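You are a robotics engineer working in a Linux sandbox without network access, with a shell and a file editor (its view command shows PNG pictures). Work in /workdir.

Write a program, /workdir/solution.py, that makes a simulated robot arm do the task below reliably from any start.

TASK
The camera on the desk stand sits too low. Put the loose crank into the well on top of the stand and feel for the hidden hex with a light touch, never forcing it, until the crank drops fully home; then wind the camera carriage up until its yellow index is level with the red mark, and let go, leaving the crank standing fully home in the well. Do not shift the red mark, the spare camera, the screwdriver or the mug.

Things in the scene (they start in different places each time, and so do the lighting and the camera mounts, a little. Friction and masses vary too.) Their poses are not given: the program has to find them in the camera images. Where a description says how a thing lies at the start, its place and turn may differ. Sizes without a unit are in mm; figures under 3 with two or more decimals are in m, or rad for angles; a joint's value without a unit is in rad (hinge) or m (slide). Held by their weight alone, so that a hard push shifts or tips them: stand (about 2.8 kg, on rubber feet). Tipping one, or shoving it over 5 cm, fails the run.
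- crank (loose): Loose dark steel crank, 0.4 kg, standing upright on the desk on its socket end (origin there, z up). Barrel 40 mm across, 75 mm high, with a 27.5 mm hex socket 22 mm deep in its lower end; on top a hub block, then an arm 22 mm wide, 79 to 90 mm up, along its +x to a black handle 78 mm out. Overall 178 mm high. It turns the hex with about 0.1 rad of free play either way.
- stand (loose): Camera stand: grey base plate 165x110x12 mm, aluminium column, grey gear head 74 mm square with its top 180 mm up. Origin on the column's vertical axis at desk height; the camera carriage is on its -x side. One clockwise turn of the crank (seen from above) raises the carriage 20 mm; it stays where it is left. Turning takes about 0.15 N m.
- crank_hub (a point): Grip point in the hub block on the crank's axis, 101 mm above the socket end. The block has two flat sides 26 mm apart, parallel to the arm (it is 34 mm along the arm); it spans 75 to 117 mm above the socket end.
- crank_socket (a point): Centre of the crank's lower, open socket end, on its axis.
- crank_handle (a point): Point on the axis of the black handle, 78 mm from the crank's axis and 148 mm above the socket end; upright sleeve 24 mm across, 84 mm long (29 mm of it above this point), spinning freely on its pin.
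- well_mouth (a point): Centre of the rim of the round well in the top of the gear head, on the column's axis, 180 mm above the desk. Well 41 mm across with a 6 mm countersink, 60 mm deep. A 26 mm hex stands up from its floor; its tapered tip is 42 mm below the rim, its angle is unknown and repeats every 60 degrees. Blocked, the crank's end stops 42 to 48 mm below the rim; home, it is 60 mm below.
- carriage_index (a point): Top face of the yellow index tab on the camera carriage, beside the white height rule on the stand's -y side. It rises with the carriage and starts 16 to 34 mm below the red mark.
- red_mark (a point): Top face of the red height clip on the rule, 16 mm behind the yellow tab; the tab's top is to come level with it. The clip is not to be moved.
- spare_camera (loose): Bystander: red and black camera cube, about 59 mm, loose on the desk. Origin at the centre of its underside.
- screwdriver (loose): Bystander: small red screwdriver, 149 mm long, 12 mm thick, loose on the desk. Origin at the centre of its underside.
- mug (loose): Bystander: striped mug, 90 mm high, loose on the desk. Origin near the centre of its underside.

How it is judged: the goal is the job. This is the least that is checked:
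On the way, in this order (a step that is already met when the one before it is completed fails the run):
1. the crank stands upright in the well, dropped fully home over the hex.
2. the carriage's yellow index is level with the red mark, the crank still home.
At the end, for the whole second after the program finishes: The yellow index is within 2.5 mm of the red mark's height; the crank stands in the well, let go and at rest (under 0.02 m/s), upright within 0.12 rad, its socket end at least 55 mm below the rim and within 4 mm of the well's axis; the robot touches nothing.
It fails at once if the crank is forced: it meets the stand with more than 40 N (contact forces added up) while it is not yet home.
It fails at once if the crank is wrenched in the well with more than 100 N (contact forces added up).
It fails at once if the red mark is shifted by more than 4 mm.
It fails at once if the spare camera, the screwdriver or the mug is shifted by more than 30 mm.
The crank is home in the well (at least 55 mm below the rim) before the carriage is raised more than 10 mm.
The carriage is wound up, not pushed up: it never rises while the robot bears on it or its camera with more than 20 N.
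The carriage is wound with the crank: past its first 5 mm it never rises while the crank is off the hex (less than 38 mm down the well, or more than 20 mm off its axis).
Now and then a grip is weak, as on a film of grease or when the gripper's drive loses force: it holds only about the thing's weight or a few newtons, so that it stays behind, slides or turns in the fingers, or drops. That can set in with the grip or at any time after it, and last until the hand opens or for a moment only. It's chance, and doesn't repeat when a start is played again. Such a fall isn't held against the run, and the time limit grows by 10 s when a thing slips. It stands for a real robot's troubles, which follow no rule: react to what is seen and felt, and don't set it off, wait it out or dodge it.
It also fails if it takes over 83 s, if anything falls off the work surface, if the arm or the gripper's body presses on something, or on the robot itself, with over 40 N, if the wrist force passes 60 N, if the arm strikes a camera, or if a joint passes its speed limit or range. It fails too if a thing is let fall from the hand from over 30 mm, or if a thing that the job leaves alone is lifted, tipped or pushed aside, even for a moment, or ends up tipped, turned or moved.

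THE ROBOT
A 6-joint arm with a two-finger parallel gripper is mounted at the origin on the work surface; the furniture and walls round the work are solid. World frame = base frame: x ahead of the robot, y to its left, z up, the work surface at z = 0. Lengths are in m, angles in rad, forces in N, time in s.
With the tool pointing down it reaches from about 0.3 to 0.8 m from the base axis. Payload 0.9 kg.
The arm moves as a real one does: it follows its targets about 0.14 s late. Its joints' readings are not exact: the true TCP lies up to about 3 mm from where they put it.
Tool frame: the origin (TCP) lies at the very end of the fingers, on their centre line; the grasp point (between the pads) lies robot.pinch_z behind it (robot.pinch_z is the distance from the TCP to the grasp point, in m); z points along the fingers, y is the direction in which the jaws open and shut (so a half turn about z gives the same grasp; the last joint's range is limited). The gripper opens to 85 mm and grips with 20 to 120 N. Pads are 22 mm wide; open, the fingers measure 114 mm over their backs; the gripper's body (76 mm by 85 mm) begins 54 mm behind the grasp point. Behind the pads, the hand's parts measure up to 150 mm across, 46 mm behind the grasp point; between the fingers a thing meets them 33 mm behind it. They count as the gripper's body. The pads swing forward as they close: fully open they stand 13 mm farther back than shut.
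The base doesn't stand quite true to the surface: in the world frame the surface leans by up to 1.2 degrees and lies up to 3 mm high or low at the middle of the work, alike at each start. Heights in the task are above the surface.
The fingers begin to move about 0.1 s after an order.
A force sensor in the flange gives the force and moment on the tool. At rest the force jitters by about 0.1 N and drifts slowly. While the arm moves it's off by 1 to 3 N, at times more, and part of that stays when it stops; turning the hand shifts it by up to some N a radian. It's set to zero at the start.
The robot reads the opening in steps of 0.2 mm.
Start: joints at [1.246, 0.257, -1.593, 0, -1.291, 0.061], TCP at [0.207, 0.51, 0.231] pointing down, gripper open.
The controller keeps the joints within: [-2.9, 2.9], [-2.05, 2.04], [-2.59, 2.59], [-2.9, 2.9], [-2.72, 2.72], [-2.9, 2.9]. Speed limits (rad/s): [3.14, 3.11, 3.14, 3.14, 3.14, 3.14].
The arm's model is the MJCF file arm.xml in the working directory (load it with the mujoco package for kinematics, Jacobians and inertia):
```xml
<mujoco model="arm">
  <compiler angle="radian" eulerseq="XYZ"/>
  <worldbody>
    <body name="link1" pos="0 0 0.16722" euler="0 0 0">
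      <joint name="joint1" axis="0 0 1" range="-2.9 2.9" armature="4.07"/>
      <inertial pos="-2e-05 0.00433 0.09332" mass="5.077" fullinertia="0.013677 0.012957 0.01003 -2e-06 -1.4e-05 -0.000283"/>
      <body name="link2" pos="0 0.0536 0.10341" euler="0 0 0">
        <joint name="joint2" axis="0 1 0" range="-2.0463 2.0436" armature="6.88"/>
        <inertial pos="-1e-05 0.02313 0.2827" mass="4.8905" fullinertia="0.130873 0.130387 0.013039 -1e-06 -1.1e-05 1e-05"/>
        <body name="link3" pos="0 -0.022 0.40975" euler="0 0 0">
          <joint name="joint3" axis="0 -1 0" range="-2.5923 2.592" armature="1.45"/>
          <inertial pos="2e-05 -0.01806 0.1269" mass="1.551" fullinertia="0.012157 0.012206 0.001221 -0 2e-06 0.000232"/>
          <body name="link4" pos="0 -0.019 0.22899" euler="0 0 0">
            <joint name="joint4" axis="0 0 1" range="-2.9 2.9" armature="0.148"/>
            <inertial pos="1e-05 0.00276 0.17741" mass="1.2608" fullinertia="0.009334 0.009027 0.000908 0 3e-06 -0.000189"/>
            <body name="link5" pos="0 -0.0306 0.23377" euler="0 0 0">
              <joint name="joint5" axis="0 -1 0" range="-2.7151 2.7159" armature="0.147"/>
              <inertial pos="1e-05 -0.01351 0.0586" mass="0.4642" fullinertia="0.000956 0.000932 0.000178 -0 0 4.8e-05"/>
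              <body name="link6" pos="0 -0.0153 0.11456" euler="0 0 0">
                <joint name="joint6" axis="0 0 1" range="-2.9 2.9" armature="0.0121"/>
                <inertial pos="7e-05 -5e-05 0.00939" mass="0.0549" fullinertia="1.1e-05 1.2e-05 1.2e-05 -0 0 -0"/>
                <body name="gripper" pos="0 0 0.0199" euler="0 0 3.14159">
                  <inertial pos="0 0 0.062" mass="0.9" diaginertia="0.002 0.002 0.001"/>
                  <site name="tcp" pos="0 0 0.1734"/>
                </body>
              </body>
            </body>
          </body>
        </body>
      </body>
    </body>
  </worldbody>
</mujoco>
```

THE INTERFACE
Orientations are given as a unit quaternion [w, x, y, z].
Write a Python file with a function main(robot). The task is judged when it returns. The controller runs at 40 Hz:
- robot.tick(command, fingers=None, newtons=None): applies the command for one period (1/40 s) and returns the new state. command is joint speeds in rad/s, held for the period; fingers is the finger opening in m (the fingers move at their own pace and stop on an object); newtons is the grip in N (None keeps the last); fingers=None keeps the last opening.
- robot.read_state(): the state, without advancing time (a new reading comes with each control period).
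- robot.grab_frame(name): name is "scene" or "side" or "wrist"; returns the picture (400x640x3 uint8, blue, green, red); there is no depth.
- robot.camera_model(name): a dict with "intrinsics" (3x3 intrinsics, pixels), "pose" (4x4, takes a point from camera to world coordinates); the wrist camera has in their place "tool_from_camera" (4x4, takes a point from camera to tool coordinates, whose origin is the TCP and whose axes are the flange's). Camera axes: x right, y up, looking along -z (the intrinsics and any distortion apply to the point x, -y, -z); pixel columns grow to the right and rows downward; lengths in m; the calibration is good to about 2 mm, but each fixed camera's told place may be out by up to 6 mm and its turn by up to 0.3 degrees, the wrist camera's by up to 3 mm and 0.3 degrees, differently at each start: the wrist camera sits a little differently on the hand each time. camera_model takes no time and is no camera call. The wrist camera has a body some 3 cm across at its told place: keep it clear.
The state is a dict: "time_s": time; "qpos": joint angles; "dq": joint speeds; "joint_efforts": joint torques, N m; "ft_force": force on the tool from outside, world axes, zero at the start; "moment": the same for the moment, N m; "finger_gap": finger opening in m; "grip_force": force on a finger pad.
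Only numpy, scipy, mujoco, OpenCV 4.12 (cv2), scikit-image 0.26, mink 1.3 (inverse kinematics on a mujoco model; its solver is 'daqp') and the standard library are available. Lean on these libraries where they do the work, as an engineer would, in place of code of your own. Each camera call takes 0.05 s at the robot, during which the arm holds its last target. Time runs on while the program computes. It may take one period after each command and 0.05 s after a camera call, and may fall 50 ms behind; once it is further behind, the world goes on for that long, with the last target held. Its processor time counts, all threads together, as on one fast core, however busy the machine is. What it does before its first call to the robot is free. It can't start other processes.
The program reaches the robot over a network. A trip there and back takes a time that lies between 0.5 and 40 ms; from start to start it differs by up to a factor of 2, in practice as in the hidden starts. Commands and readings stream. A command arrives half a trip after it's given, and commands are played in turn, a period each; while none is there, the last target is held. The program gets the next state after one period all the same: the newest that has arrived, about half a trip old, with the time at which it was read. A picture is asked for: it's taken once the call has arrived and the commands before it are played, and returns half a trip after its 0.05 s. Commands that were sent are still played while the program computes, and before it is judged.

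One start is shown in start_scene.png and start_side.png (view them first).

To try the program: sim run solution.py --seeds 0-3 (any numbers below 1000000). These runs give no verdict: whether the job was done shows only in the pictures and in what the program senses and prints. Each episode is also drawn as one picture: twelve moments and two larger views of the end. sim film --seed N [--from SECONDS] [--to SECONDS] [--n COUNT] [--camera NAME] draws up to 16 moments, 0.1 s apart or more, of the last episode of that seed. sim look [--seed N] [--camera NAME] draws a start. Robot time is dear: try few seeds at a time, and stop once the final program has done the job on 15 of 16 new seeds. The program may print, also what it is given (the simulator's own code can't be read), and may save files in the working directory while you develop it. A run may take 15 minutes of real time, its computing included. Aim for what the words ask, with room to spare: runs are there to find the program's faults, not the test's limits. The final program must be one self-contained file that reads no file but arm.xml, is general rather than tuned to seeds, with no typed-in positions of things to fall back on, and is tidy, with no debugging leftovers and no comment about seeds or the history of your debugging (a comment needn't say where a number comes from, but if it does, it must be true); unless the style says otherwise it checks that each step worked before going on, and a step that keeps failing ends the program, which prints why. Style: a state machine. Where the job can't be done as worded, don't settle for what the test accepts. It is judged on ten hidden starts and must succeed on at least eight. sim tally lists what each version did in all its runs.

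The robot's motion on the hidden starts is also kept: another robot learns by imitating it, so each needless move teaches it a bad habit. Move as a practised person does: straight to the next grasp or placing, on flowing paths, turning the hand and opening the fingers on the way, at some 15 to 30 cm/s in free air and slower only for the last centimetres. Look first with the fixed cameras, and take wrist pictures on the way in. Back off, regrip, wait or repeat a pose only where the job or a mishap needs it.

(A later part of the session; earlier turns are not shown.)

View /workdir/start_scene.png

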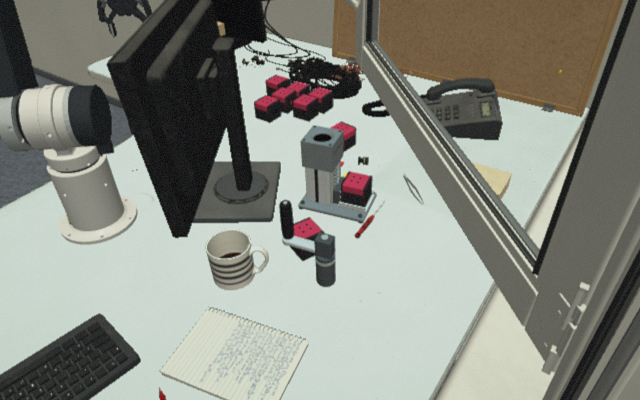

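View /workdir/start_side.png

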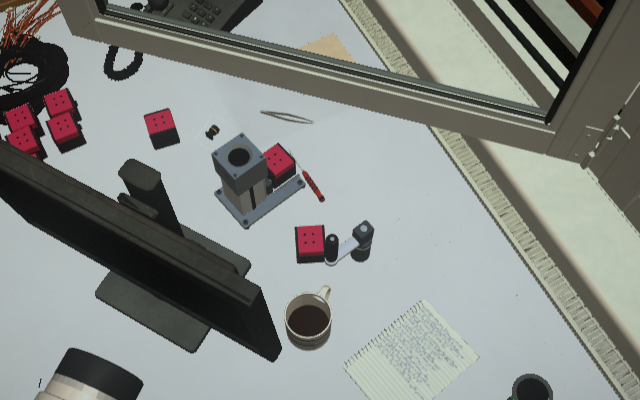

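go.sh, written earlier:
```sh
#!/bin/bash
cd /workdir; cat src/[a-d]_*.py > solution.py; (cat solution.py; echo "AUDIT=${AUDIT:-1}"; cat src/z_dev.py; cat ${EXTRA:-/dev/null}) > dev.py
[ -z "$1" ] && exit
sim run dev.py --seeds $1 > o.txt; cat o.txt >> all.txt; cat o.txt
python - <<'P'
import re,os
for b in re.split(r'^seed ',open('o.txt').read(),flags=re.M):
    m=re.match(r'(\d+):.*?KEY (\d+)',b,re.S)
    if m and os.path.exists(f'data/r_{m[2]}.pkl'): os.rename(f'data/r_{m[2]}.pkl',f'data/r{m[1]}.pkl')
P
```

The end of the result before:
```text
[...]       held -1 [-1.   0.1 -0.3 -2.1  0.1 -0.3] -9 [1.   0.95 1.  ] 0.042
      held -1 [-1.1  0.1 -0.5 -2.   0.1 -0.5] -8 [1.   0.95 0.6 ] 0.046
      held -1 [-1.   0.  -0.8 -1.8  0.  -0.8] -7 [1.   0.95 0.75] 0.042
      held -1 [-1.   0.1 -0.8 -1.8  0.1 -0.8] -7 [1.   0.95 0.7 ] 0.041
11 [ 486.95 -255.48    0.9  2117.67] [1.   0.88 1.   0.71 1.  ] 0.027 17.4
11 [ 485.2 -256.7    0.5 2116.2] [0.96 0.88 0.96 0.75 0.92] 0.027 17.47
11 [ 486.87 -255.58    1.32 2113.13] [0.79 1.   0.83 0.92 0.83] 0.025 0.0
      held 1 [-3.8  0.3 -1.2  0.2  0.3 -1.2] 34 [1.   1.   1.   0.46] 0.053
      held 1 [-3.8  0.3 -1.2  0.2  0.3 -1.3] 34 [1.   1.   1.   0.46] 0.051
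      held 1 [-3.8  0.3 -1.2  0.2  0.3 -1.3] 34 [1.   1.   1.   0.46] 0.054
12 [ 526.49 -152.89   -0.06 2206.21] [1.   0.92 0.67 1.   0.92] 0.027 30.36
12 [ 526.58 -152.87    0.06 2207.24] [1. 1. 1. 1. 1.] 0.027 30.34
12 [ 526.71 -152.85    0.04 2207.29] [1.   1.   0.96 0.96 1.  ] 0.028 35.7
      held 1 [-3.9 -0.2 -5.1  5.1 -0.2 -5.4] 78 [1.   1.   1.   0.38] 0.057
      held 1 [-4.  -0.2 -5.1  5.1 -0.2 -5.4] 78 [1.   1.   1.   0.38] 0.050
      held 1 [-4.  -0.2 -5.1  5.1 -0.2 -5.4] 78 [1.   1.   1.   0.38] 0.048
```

```bash
cd /workdir && cat go.sh && wc -l src/* && cat src/a_base.py src/b_vision.py
```

```bash
cd /workdir && cat src/c_arm.py src/z_dev.py
```

```bash
cd /workdir && cat src/d_job.py
```

```bash
cd /workdir && cat an.py t3.py fake.py ed.py; sim tally
```

```text
#!/bin/bash
cd /workdir; cat src/[a-d]_*.py > solution.py; (cat solution.py; echo "AUDIT=${AUDIT:-1}"; cat src/z_dev.py; cat ${EXTRA:-/dev/null}) > dev.py
[ -z "$1" ] && exit
sim run dev.py --seeds $1 > o.txt; cat o.txt >> all.txt; cat o.txt
python - <<'P'
import re,os
for b in re.split(r'^seed ',open('o.txt').read(),flags=re.M):
    m=re.match(r'(\d+):.*?KEY (\d+)',b,re.S)
    if m and os.path.exists(f'data/r_{m[2]}.pkl'): os.rename(f'data/r_{m[2]}.pkl',f'data/r{m[1]}.pkl')
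P
   87 src/a_base.py
  327 src/b_vision.py
  259 src/c_arm.py
  533 src/d_job.py
   35 src/z_dev.py
 1241 total
"""Wind the desk stand's camera up to the red mark with the loose crank.

A state machine (class Job) drives the arm; every state checks its own result and names the next.

All geometry is in the desk frame: the base frame, levelled to the work surface.
A pose is [x, y, z, yaw, lean_x, lean_y]; the lean is the way its z axis tips.
The hand's frame lies at the grasp point, z up towards the wrist, x towards the wrist camera.
"""
from collections import Counter, deque, namedtuple
from enum import Enum, auto
from functools import cache

import cv2
import mujoco
import numpy as np
from scipy.interpolate import BSpline, CubicHermiteSpline
from scipy.ndimage import gaussian_filter1d
from scipy.optimize import least_squares

DT = 1 / 40
CAMERA_CALL = 0.05

# The cell, as measured: the joints' reading errors, the desk's lie, and the fixed furniture.
JOINT_TRIM = np.array([0.0, 0.0014, -0.0008, 0.0077, 0.0029, 0.0047])
DESK_IN_BASE = (0.0, 0.0, -0.0022, 0.0, -0.0062, 0.0003)
MONITOR_CORNER = (0.119, -0.252, 0.0, -0.475)      # x points out of its back, y along it
MONITOR_WIDTH = 0.545
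SASH_RAIL = (0.676, -0.25, 0.0, -0.246)            # x points into the open window's lower rail

# The stand, in its own frame.
RIM = 0.180
HEAD_SCREWS = [(x, y, 0.1805) for x in (-0.031, 0.031) for y in (-0.031, 0.031)]
HOME_DEPTH, BLOCKED_DEPTH = 0.060, 0.045
RISE_PER_RAD = 0.020 / (2 * np.pi)
HEX_PLAY = 0.1

# The crank, in its own frame.
BARREL_RADIUS = 0.020
HUB_WIDTH, HUB_TOP, HUB_GRIP = 0.026, 0.117, 0.101
THROW, SWEEP = 0.078, 0.091
HANDLE_WIDTH, HANDLE_TOP, HANDLE_GRIP = 0.024, 0.178, 0.156


class Abort(Exception):
    """The job cannot go on."""


# ---------------------------------------------------------------- geometry

def heading(angle):
    return np.array([np.cos(angle), np.sin(angle)])


def wrap(angle):
    return (angle + np.pi) % (2 * np.pi) - np.pi


def frame(x=0.0, y=0.0, z=0.0, yaw=0.0, lean_x=0.0, lean_y=0.0):
    """The 4x4 matrix of a pose."""
    c, s = np.cos(yaw), np.sin(yaw)
    matrix = np.array([[c, -s, 0, x], [s, c, 0, y], [0, 0, 1, z], [0, 0, 0, 1]], float)
    matrix[:3, :3] = cv2.Rodrigues(np.array([-lean_y, lean_x, 0.0]))[0] @ matrix[:3, :3]
    return matrix


def pose_of(matrix, near_yaw=0.0):
    """The pose of a 4x4 matrix, its yaw unwrapped to lie near `near_yaw`."""
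    up = matrix[:3, 2]
    lean = up[:2] / np.sinc(np.arccos(np.clip(up[2], -1, 1)) / np.pi)
    level = frame(0, 0, 0, 0, *lean)[:3, :3].T @ matrix[:3, 0]
    return np.r_[matrix[:3, 3], near_yaw + wrap(np.arctan2(level[1], level[0]) - near_yaw), lean]


def carry(matrix, points):
    """Points taken through a 4x4 matrix."""
    return np.asarray(points) @ matrix[:3, :3].T + matrix[:3, 3]


def raised(pose, height):
    return pose + [0, 0, height, 0, 0, 0]


def vertex(a, b, c):
    """Offset from b of the peak of the parabola through three evenly spaced values."""
    return 0.5 * (a - c) / np.minimum(a - 2 * b + c, -1e-9)


# ---------------------------------------------------------------- pictures

def projection(intrinsics, camera):
    return np.asarray(intrinsics) @ np.diag([1.0, -1, -1]) @ np.linalg.inv(camera)[:3]


class View:
    """One picture and the pose of the camera that took it."""

    def __init__(self, image, intrinsics, camera, hand=None):
        self.colour = image.astype(np.float32)
        self.grey = cv2.cvtColor(self.colour, cv2.COLOR_BGR2GRAY)
        self.eye, self.hand = camera[:3, 3], hand
        self.matrix = projection(intrinsics, camera)

    def project(self, points):
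        pixels = carry(self.matrix, points)
        return pixels[..., :2] / pixels[..., 2:]

    def sample(self, layer, points):
        """The layer's values at a 2-D array of points; NaN outside the picture."""
        pixels = self.project(points).astype(np.float32)
        return cv2.remap(layer, pixels, None, cv2.INTER_LINEAR, borderValue=[np.nan] * 3)

    def plan(self, layer, corner, step, size):
        """The layer as it lies on the level plane through `corner`, `step` metres a pixel."""
        plane = np.array([[step, 0, corner[0]], [0, step, corner[1]], [0, 0, corner[2]], [0, 0, 1]])
        return cv2.warpPerspective(layer, self.matrix @ plane, size, borderMode=cv2.BORDER_REPLICATE,
                                   flags=cv2.INTER_LINEAR | cv2.WARP_INVERSE_MAP)


def radii(reach):
    """Each pixel's distance from the middle of a square patch."""
    n = int(np.ceil(reach))
    return np.hypot(*np.mgrid[-n:n + 1, -n:n + 1])


def match_disc(plan, radius, surround, polarity):
    """How well a light (+1) or dark (-1) disc fits at each pixel; sizes in pixels."""
    template = polarity * np.clip(radius + 0.5 - radii(surround), 0, 1).astype(np.float32)
    return np.pad(cv2.matchTemplate(plan, template, cv2.TM_CCOEFF_NORMED), len(template) // 2)


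# ---------------------------------------------------------------- the fixed cameras

MAP_CORNER, MAP_STEP, MAP_SIZE = np.array([0.15, -0.72]), 0.003, (200, 290)


def desk_map(view, layer, height):
    return view.plan(layer, (*MAP_CORNER, height), MAP_STEP, MAP_SIZE)


def consensus(maps):
    """Score and place of the best spot that the cameras share, allowing for their misalignment."""
    total = sum(cv2.dilate(m, np.ones((7, 7))) + 0.2 * m for m in maps) / (1.2 * len(maps))
    _, score, _, spot = cv2.minMaxLoc(total)
    i, j = np.maximum(np.subtract(spot, 4), 0)
    peaks = [cv2.minMaxLoc(m[j:j + 9, i:i + 9])[3] for m in maps]
    return score, MAP_CORNER + MAP_STEP * (np.mean(peaks, axis=0) + (i, j))


def spot_stand(views):
    """The stand's rough pose, from its dark well and the red top of its camera; None if unseen."""
    score, centre = consensus([match_disc(desk_map(v, v.grey, RIM - 0.005), 0.020 / MAP_STEP,
                                          0.028 / MAP_STEP, -1) for v in views])
    if score < 0.65:
        return None
    yaws = np.linspace(-np.pi, np.pi, 120, endpoint=False)
    lid = [(x, y, 0.085) for x in np.linspace(-0.10, -0.05, 6) for y in np.linspace(-0.024, 0.024, 6)]
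    points = np.array([carry(frame(*centre, 0, yaw), lid) for yaw in yaws])
    redness = sum(np.nan_to_num(v.sample(v.colour, points) @ (0, -1, 1)).clip(0).mean(axis=1) for v in views)
    weight = (redness - 0.6 * redness.max()).clip(0) * (np.cos(yaws - yaws[redness.argmax()]) > 0.5)
    return np.r_[centre, 0, np.angle(weight @ np.exp(1j * yaws)), 0, 0]


def crank_evidence(view):
    """Maps of how much each place looks like the barrel, the handle and the arm of a standing crank."""
    block = np.ones((31, 31))
    desk = cv2.morphologyEx(view.grey, cv2.MORPH_CLOSE, block)
    contrast = np.maximum(desk - cv2.blur(cv2.erode(view.grey, block), block.shape), 60)
    dark = np.minimum((desk - view.grey) / (0.7 * contrast), 1)

    def darkness(*heights):
        return np.mean([desk_map(view, dark, z) for z in heights], axis=0)

    def cap(height, surround):
        grey, scale = (desk_map(view, layer, height) for layer in (view.grey, contrast))
        ring = (np.abs(radii(surround / MAP_STEP) - surround / MAP_STEP) < 0.55).astype(np.uint8)
        return np.clip(4 * (grey - cv2.dilate(grey, ring)) / scale, 0, 1)

    barrel = darkness(0.01, 0.03, 0.05, 0.10) + cap(HUB_TOP, 0.010)
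    handle = darkness(0.105, 0.12, 0.135, 0.15, 0.162) + cap(HANDLE_TOP, 0.008)
    return barrel, cv2.dilate(handle, np.ones((2, 2))), 0.5 * (1 - darkness(0.09))


def spot_crank(views, ruled_out=()):
    """The rough pose of the crank standing on the desk, not at the places `ruled_out`; None if unseen."""
    evidence = [crank_evidence(view) for view in views]
    for barrel, _, _ in evidence:
        for place in ruled_out:
            cv2.circle(barrel, ((place[:2] - MAP_CORNER) / MAP_STEP).astype(int), 7, -2, -1)

    def along(layer, yaw, distance):
        return np.roll(layer, -np.round(distance / MAP_STEP * heading(yaw)).astype(int), axis=(1, 0))

    def candidate(yaw):
        score, centre = consensus([(barrel + along(handle, yaw, THROW) + along(arm, yaw, 0.042)) / 4.5
                                   for barrel, handle, arm in evidence])
        return score, np.r_[centre, 0, yaw, 0, 0]

    score, pose = max(map(candidate, np.linspace(-np.pi, np.pi, 72, endpoint=False)), key=lambda c: c[0])
    return pose if score > 0.6 else None


# ---------------------------------------------------------------- the wrist camera

# A round edge lying level in its owner's frame; polarity +1 is lighter inside, -1 darker.
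Circle = namedtuple("Circle", "centre radius polarity arc", defaults=[(0, 2 * np.pi)])
WELL = Circle((0, 0, 0.1730), 0.0206, -1)
SCREWS = [Circle(centre, 0.0036, -1) for centre in HEAD_SCREWS]
HUB_CAP = Circle((0, 0, HUB_TOP + 0.0008), 0.00673, 1)
HANDLE_CAP = Circle((THROW, 0, HANDLE_TOP), 0.00373, 1)
# What shows of the crank in the hand: the hub's cap, arcs of the light collar and of the socket end, the handle's cap.
HANDLE_BEHIND = [HUB_CAP] + [Circle((0, 0, z), BARREL_RADIUS, -1, (2.2, 4.0)) for z in (0.069, 0.002)]
HANDLE_AHEAD = [HUB_CAP] + [Circle((0, 0, z), BARREL_RADIUS, -1, (0.7, 1.2)) for z in (0.069, 0.002)] + [HANDLE_CAP]

# A thin coloured plate on the stand: the stretch of x to look at, its outer and inner y, its thickness.
Plate = namedtuple("Plate", "xs outer inner thickness tint")
INDEX = Plate((-0.0455, -0.040), -0.052, -0.0293, 0.0013, lambda c: c[..., 1:].min(axis=-1) - c[..., 0])
MARK = Plate((-0.030, -0.022), -0.0527, -0.038, 0.0013, lambda c: c[..., 2] - c[..., :2].max(axis=-1))

PAD_CORNERS = np.array([[0.011, 0.044, 0.0], [0.011, -0.044, 0.0]])
PAD_CORNERS_BEHIND_TCP = 0.051


def calibrate_mount(image, intrinsics, mount, pinch):
    """The wrist camera's mount, shifted so that the open pads' bright corners show where they are."""
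    corners = PAD_CORNERS + [0, 0, PAD_CORNERS_BEHIND_TCP - pinch]
    view = View(image, intrinsics, mount)
    right = np.zeros((13, 13), np.float32)
    right[:4, 3:], right[4:, 4:] = 0.55, 1
    left = right[:, ::-1].copy()
    left[7:, :3] = 0
    seen = []
    for (u, v), template, corner in zip(view.project(corners).astype(int), (left, right), (8.5, 3.5)):
        fit = cv2.matchTemplate(view.grey[v - 24:v + 25, u - 26:u + 27], template, cv2.TM_CCOEFF_NORMED)
        _, score, _, (i, j) = cv2.minMaxLoc(fit[1:-1, 1:-1])
        if score < 0.6:
            return mount
        seen.append((u - 25 + i + vertex(*fit[j + 1, i:i + 3]) + corner,
                     v - 23 + j + vertex(*fit[j:j + 3, i + 1]) + 3.5))
    shift = least_squares(lambda d: (view.project(corners - d) - seen).ravel(), np.zeros(3)).x
    return frame(*shift) @ mount if np.linalg.norm(shift) < 0.007 else mount


def find_disc(view, centre, circle, surround, reach):
    """Where within `reach` of `centre` the circle lies, on the same level; None if it doesn't."""
    step = circle.radius / 8
    n = int((reach + surround) / step)
    corner = centre - [n * step, n * step, 0]
    fit = match_disc(view.plan(view.grey, corner, step, (2 * n + 1,) * 2), 8, surround / step, circle.polarity)
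    _, score, _, spot = cv2.minMaxLoc(fit)
    return corner + step * np.r_[spot, 0] if score > 0.7 else None


@cache
def spokes(circle):
    """Unit vectors from the circle's centre to evenly spaced points on its arc."""
    angles = np.arange(*circle.arc, min(np.pi / 12, 0.0018 / circle.radius))
    return np.c_[heading(angles).T, np.zeros(len(angles))]


def contrast(view, owner, circle, shifts):
    """How plainly the circle shows if its owner's frame is moved by each of `shifts`."""
    inside, outside = (view.sample(view.grey, carry(owner, circle.centre + spokes(circle) * radius) + shifts[:, None])
                       for radius in (circle.radius - 0.0008, circle.radius + 0.0008))
    step = circle.polarity * (inside - outside) / (inside + outside + 20)
    return np.nan_to_num(step).clip(-0.15, 0.15).mean(axis=1) / 0.15


def trace(view, owner, circle, reach):
    """Points on the circle's edge as seen, sought radially within `reach` of where it should be."""
    rays, steps = spokes(circle), circle.radius + reach * np.linspace(-1, 1, 25)
    grey = view.sample(view.grey, carry(owner, circle.centre + rays[:, None] * steps[:, None]))
    light = (grey / np.maximum(grey.max(axis=1, keepdims=True), 1)) ** 2.2
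    slope = np.nan_to_num(-circle.polarity * gaussian_filter1d(light, 1.5, axis=1, order=1))
    peak = slope.max(axis=1, keepdims=True)
    weight = (slope - 0.5 * peak).clip(0) + 1e-9
    sharp = (peak[:, 0] > 0.01) & (np.abs(slope.argmax(axis=1) - 12) < 10)
    found = (weight @ steps / weight.sum(axis=1))[sharp]
    return carry(owner, circle.centre + rays[sharp] * found[:, None])


def fit_circles(view, circles, place, slack, start=0.0):
    """Fit the frame place(d) to the circles' edges; `slack` is how far each d is likely to be from zero.

    Returns the frame and, for each circle, the share of its edge that was found in place.
    """
    def misses(scaled):
        local = np.linalg.inv(place(scaled * slack))
        eye = carry(local, view.eye)
        for circle, points in zip(circles, edges):
            rays = carry(local, points) - eye
            offsets = eye + rays * (circle.centre[2] - eye[2]) / rays[:, 2:] - circle.centre
            yield (np.linalg.norm(offsets, axis=1) - circle.radius) / (0.0025 * np.linalg.norm(rays, axis=1))

    scaled = start / np.asarray(slack)
    for reach in (0.0022, 0.0018):
        edges = [trace(view, place(scaled * slack), circle, reach) for circle in circles]
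        scaled = least_squares(lambda e: np.concatenate([*misses(e), e]), scaled,
                               loss="soft_l1", max_nfev=6, ftol=1e-3).x
    shares = [np.sum(np.abs(miss) < 1.5) / len(spokes(circle)) for circle, miss in zip(circles, misses(scaled))]
    return place(scaled * slack), np.array(shares)


def measure_stand(view, guess):
    """The stand's pose from its well and the screws round it; None if they aren't plain to see."""
    well = find_disc(view, carry(frame(*guess), WELL.centre), WELL, 0.026, 0.025)
    if well is None:
        return None
    yaws = guess[3] + np.linspace(-np.pi / 4, np.pi / 4, 61)
    pose = np.r_[well[:2], guess[2:]]
    screws = np.array([carry(frame(*pose[:3], yaw), HEAD_SCREWS) for yaw in yaws])
    spots = cv2.GaussianBlur(view.grey, (0, 0), 2) - cv2.medianBlur(view.grey.astype(np.uint8), 25)
    pose[3] = yaws[np.nan_to_num(view.sample(spots, screws)).clip(-30, 0).sum(axis=1).argmin()]
    fitted, seen = fit_circles(view, [WELL, *SCREWS], lambda d: frame(*(pose[:4] + d)),
                               (0.005, 0.005, 0.002, 0.1))
    return pose_of(fitted, guess[3]) if seen[0] > 0.5 and np.sum(seen[1:] > 0.5) >= 3 else None


def plate_height(view, stand, plate):
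    """Height of a plate's top on the stand, from its two long edges; None if it isn't seen."""
    heights = np.arange(0.035, 0.125, 0.00025)

    def tint(y, below=0.0):
        x, z = np.meshgrid(np.linspace(*plate.xs, 7), heights - below)
        points = carry(frame(*stand), np.dstack([x, np.full_like(x, y), z]))
        return np.nan_to_num(plate.tint(view.sample(view.colour, points))).clip(0).mean(axis=1)

    face = np.mean([tint(y) for y in np.linspace(plate.outer + 0.001, plate.inner - 0.001, 7)], axis=0)
    inner = tint(plate.inner - 0.001) - tint(plate.inner + 0.001)
    outer = tint(plate.outer + 0.001, plate.thickness) - tint(plate.outer - 0.001, plate.thickness)
    near = np.abs(heights - heights[(face + inner + outer).argmax()]) < 0.008
    if face.max() < 35 or min(inner[near].max(), outer[near].max()) < 0.3 * face.max():
        return None
    weights = [(edge - 0.4 * edge[near].max()).clip(0) * near for edge in (inner, outer)]
    return np.mean([np.average(heights, weights=w) for w in weights])


def measure_shortfall(view, stand):
    """How far the yellow index is below the red mark; None if either isn't seen."""
    index, mark = plate_height(view, stand, INDEX), plate_height(view, stand, MARK)
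    return None if index is None or mark is None else mark - index


def measure_crank(view, guess, reach):
    """The pose of the standing crank from the light cap on its hub, and on its handle if that shows."""
    hub = find_disc(view, carry(frame(*guess), HUB_CAP.centre), HUB_CAP, 0.010, reach)
    if hub is None:
        return None
    pose, circles = np.r_[hub[:2], guess[2:4]], [HUB_CAP]
    handle = find_disc(view, carry(frame(*pose), HANDLE_CAP.centre), HANDLE_CAP, 0.007, 0.015)
    if handle is not None and abs(np.linalg.norm((handle - hub)[:2]) - THROW) < 0.005:
        pose[3], circles = np.arctan2(*(handle - hub)[1::-1]), [HUB_CAP, HANDLE_CAP]
    fitted, seen = fit_circles(view, circles, lambda d: frame(*(pose + d)),
                               (0.003, 0.003, 0.0003, 0.05))
    return pose_of(fitted, guess[3]) if seen[0] > 0.5 else None


def measure_held(view, held):
    """The crank's frame in the hand, however it has slid or swung between the pads; None if unseen."""
    cap = carry(held, HUB_CAP.centre)
    circles = HANDLE_AHEAD if held[0, 0] > 0 else HANDLE_BEHIND

    def place(d):
        return view.hand @ frame(*(cap + d[:3]), 0, d[3]) @ frame(*-cap) @ held

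    def best(pitch, slides, features):
        owner, shifts = place(np.r_[0, 0, 0, pitch]), slides @ view.hand[:3, :3].T
        scores = sum(contrast(view, owner, circle, shifts) for circle in features)
        return scores.max(), np.r_[slides[scores.argmax()], pitch]

    slides = np.mgrid[-0.010:0.0101:0.0005, 0:1, -0.026:0.0181:0.002].reshape(3, -1).T
    start = best(0, slides, [HUB_CAP])[1]
    fitted, _ = fit_circles(view, [HUB_CAP], place, (0.01, 0.0004, 0.01, 0.01), start)
    slide = carry(np.linalg.inv(view.hand) @ fitted, HUB_CAP.centre) - cap
    sight = cap + slide - carry(np.linalg.inv(view.hand), view.eye)
    slides = slide + np.outer((0, -0.012, 0.012), sight)
    pitches = sorted(np.arange(-0.55, 0.55, 0.0125), key=abs)
    _, start = max((best(pitch, slides, circles[1:]) for pitch in pitches), key=lambda c: c[0])
    fitted, seen = fit_circles(view, circles, place, (0.003, 0.0004, 0.002, 0.05), start)
    return np.linalg.inv(view.hand) @ fitted if seen[0] > 0.7 and seen[1] > 0.5 else None


def measure_turn(view, stand):
    """The yaw of the crank standing in the well, from the cap on its handle; None if unseen."""
    for yaw in np.arange(-np.pi, np.pi, 0.3):
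        guess = carry(frame(*stand[:2], stand[2] + RIM - HOME_DEPTH, yaw), HANDLE_CAP.centre)
        handle = find_disc(view, guess, HANDLE_CAP, 0.007, 0.016)
        if handle is not None and abs(np.linalg.norm(handle[:2] - stand[:2]) - THROW) < 0.012:
            return np.arctan2(*(handle - stand[:3])[1::-1])
    return None


def measure_lift(view, home, cap):
    """How far above its pose at `home` the crank stands, by one of its caps; None if unseen."""
    shifts = np.mgrid[-0.003:0.0031:0.00075, -0.003:0.0031:0.00075, -0.004:0.021:0.002].reshape(3, -1).T
    start = shifts[contrast(view, frame(*home), cap, shifts).argmax()]
    fitted, seen = fit_circles(view, [cap], lambda d: frame(*d) @ frame(*home), (0.0015, 0.0015, 0.02), start)
    return fitted[2, 3] - home[2] if seen[0] > 0.7 else None


def measure_rise(before, after, stand):
    """How far the carriage rose between two pictures of one fixed camera; None if it isn't seen."""
    lid = carry(frame(*stand), (-0.078, 0, 0.088))
    centre = tuple(before.project(lid))
    patch, scene = (cv2.resize(cv2.getRectSubPix(view.colour @ np.float32([0, -1, 1]), (size, size), centre),
                               None, fx=3, fy=3, interpolation=cv2.INTER_CUBIC).clip(15)
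                    for view, size in ((before, 41), (after, 85)))
    fit = cv2.matchTemplate(scene, patch, cv2.TM_CCOEFF_NORMED)
    _, score, _, (i, j) = cv2.minMaxLoc(fit[1:-1, 1:-1])
    shift = (np.array([i + vertex(*fit[j + 1, i:i + 3]), j + vertex(*fit[j:j + 3, i + 1])]) + 1) / 3 - 22
    rises = np.arange(-0.01, 0.05, 0.00005)
    misses = np.linalg.norm(before.project(lid + np.outer(rises, (0, 0, 1))) - centre - shift, axis=1)
    return rises[misses.argmin()] if score > 0.7 and misses.min() < 2 else None
```

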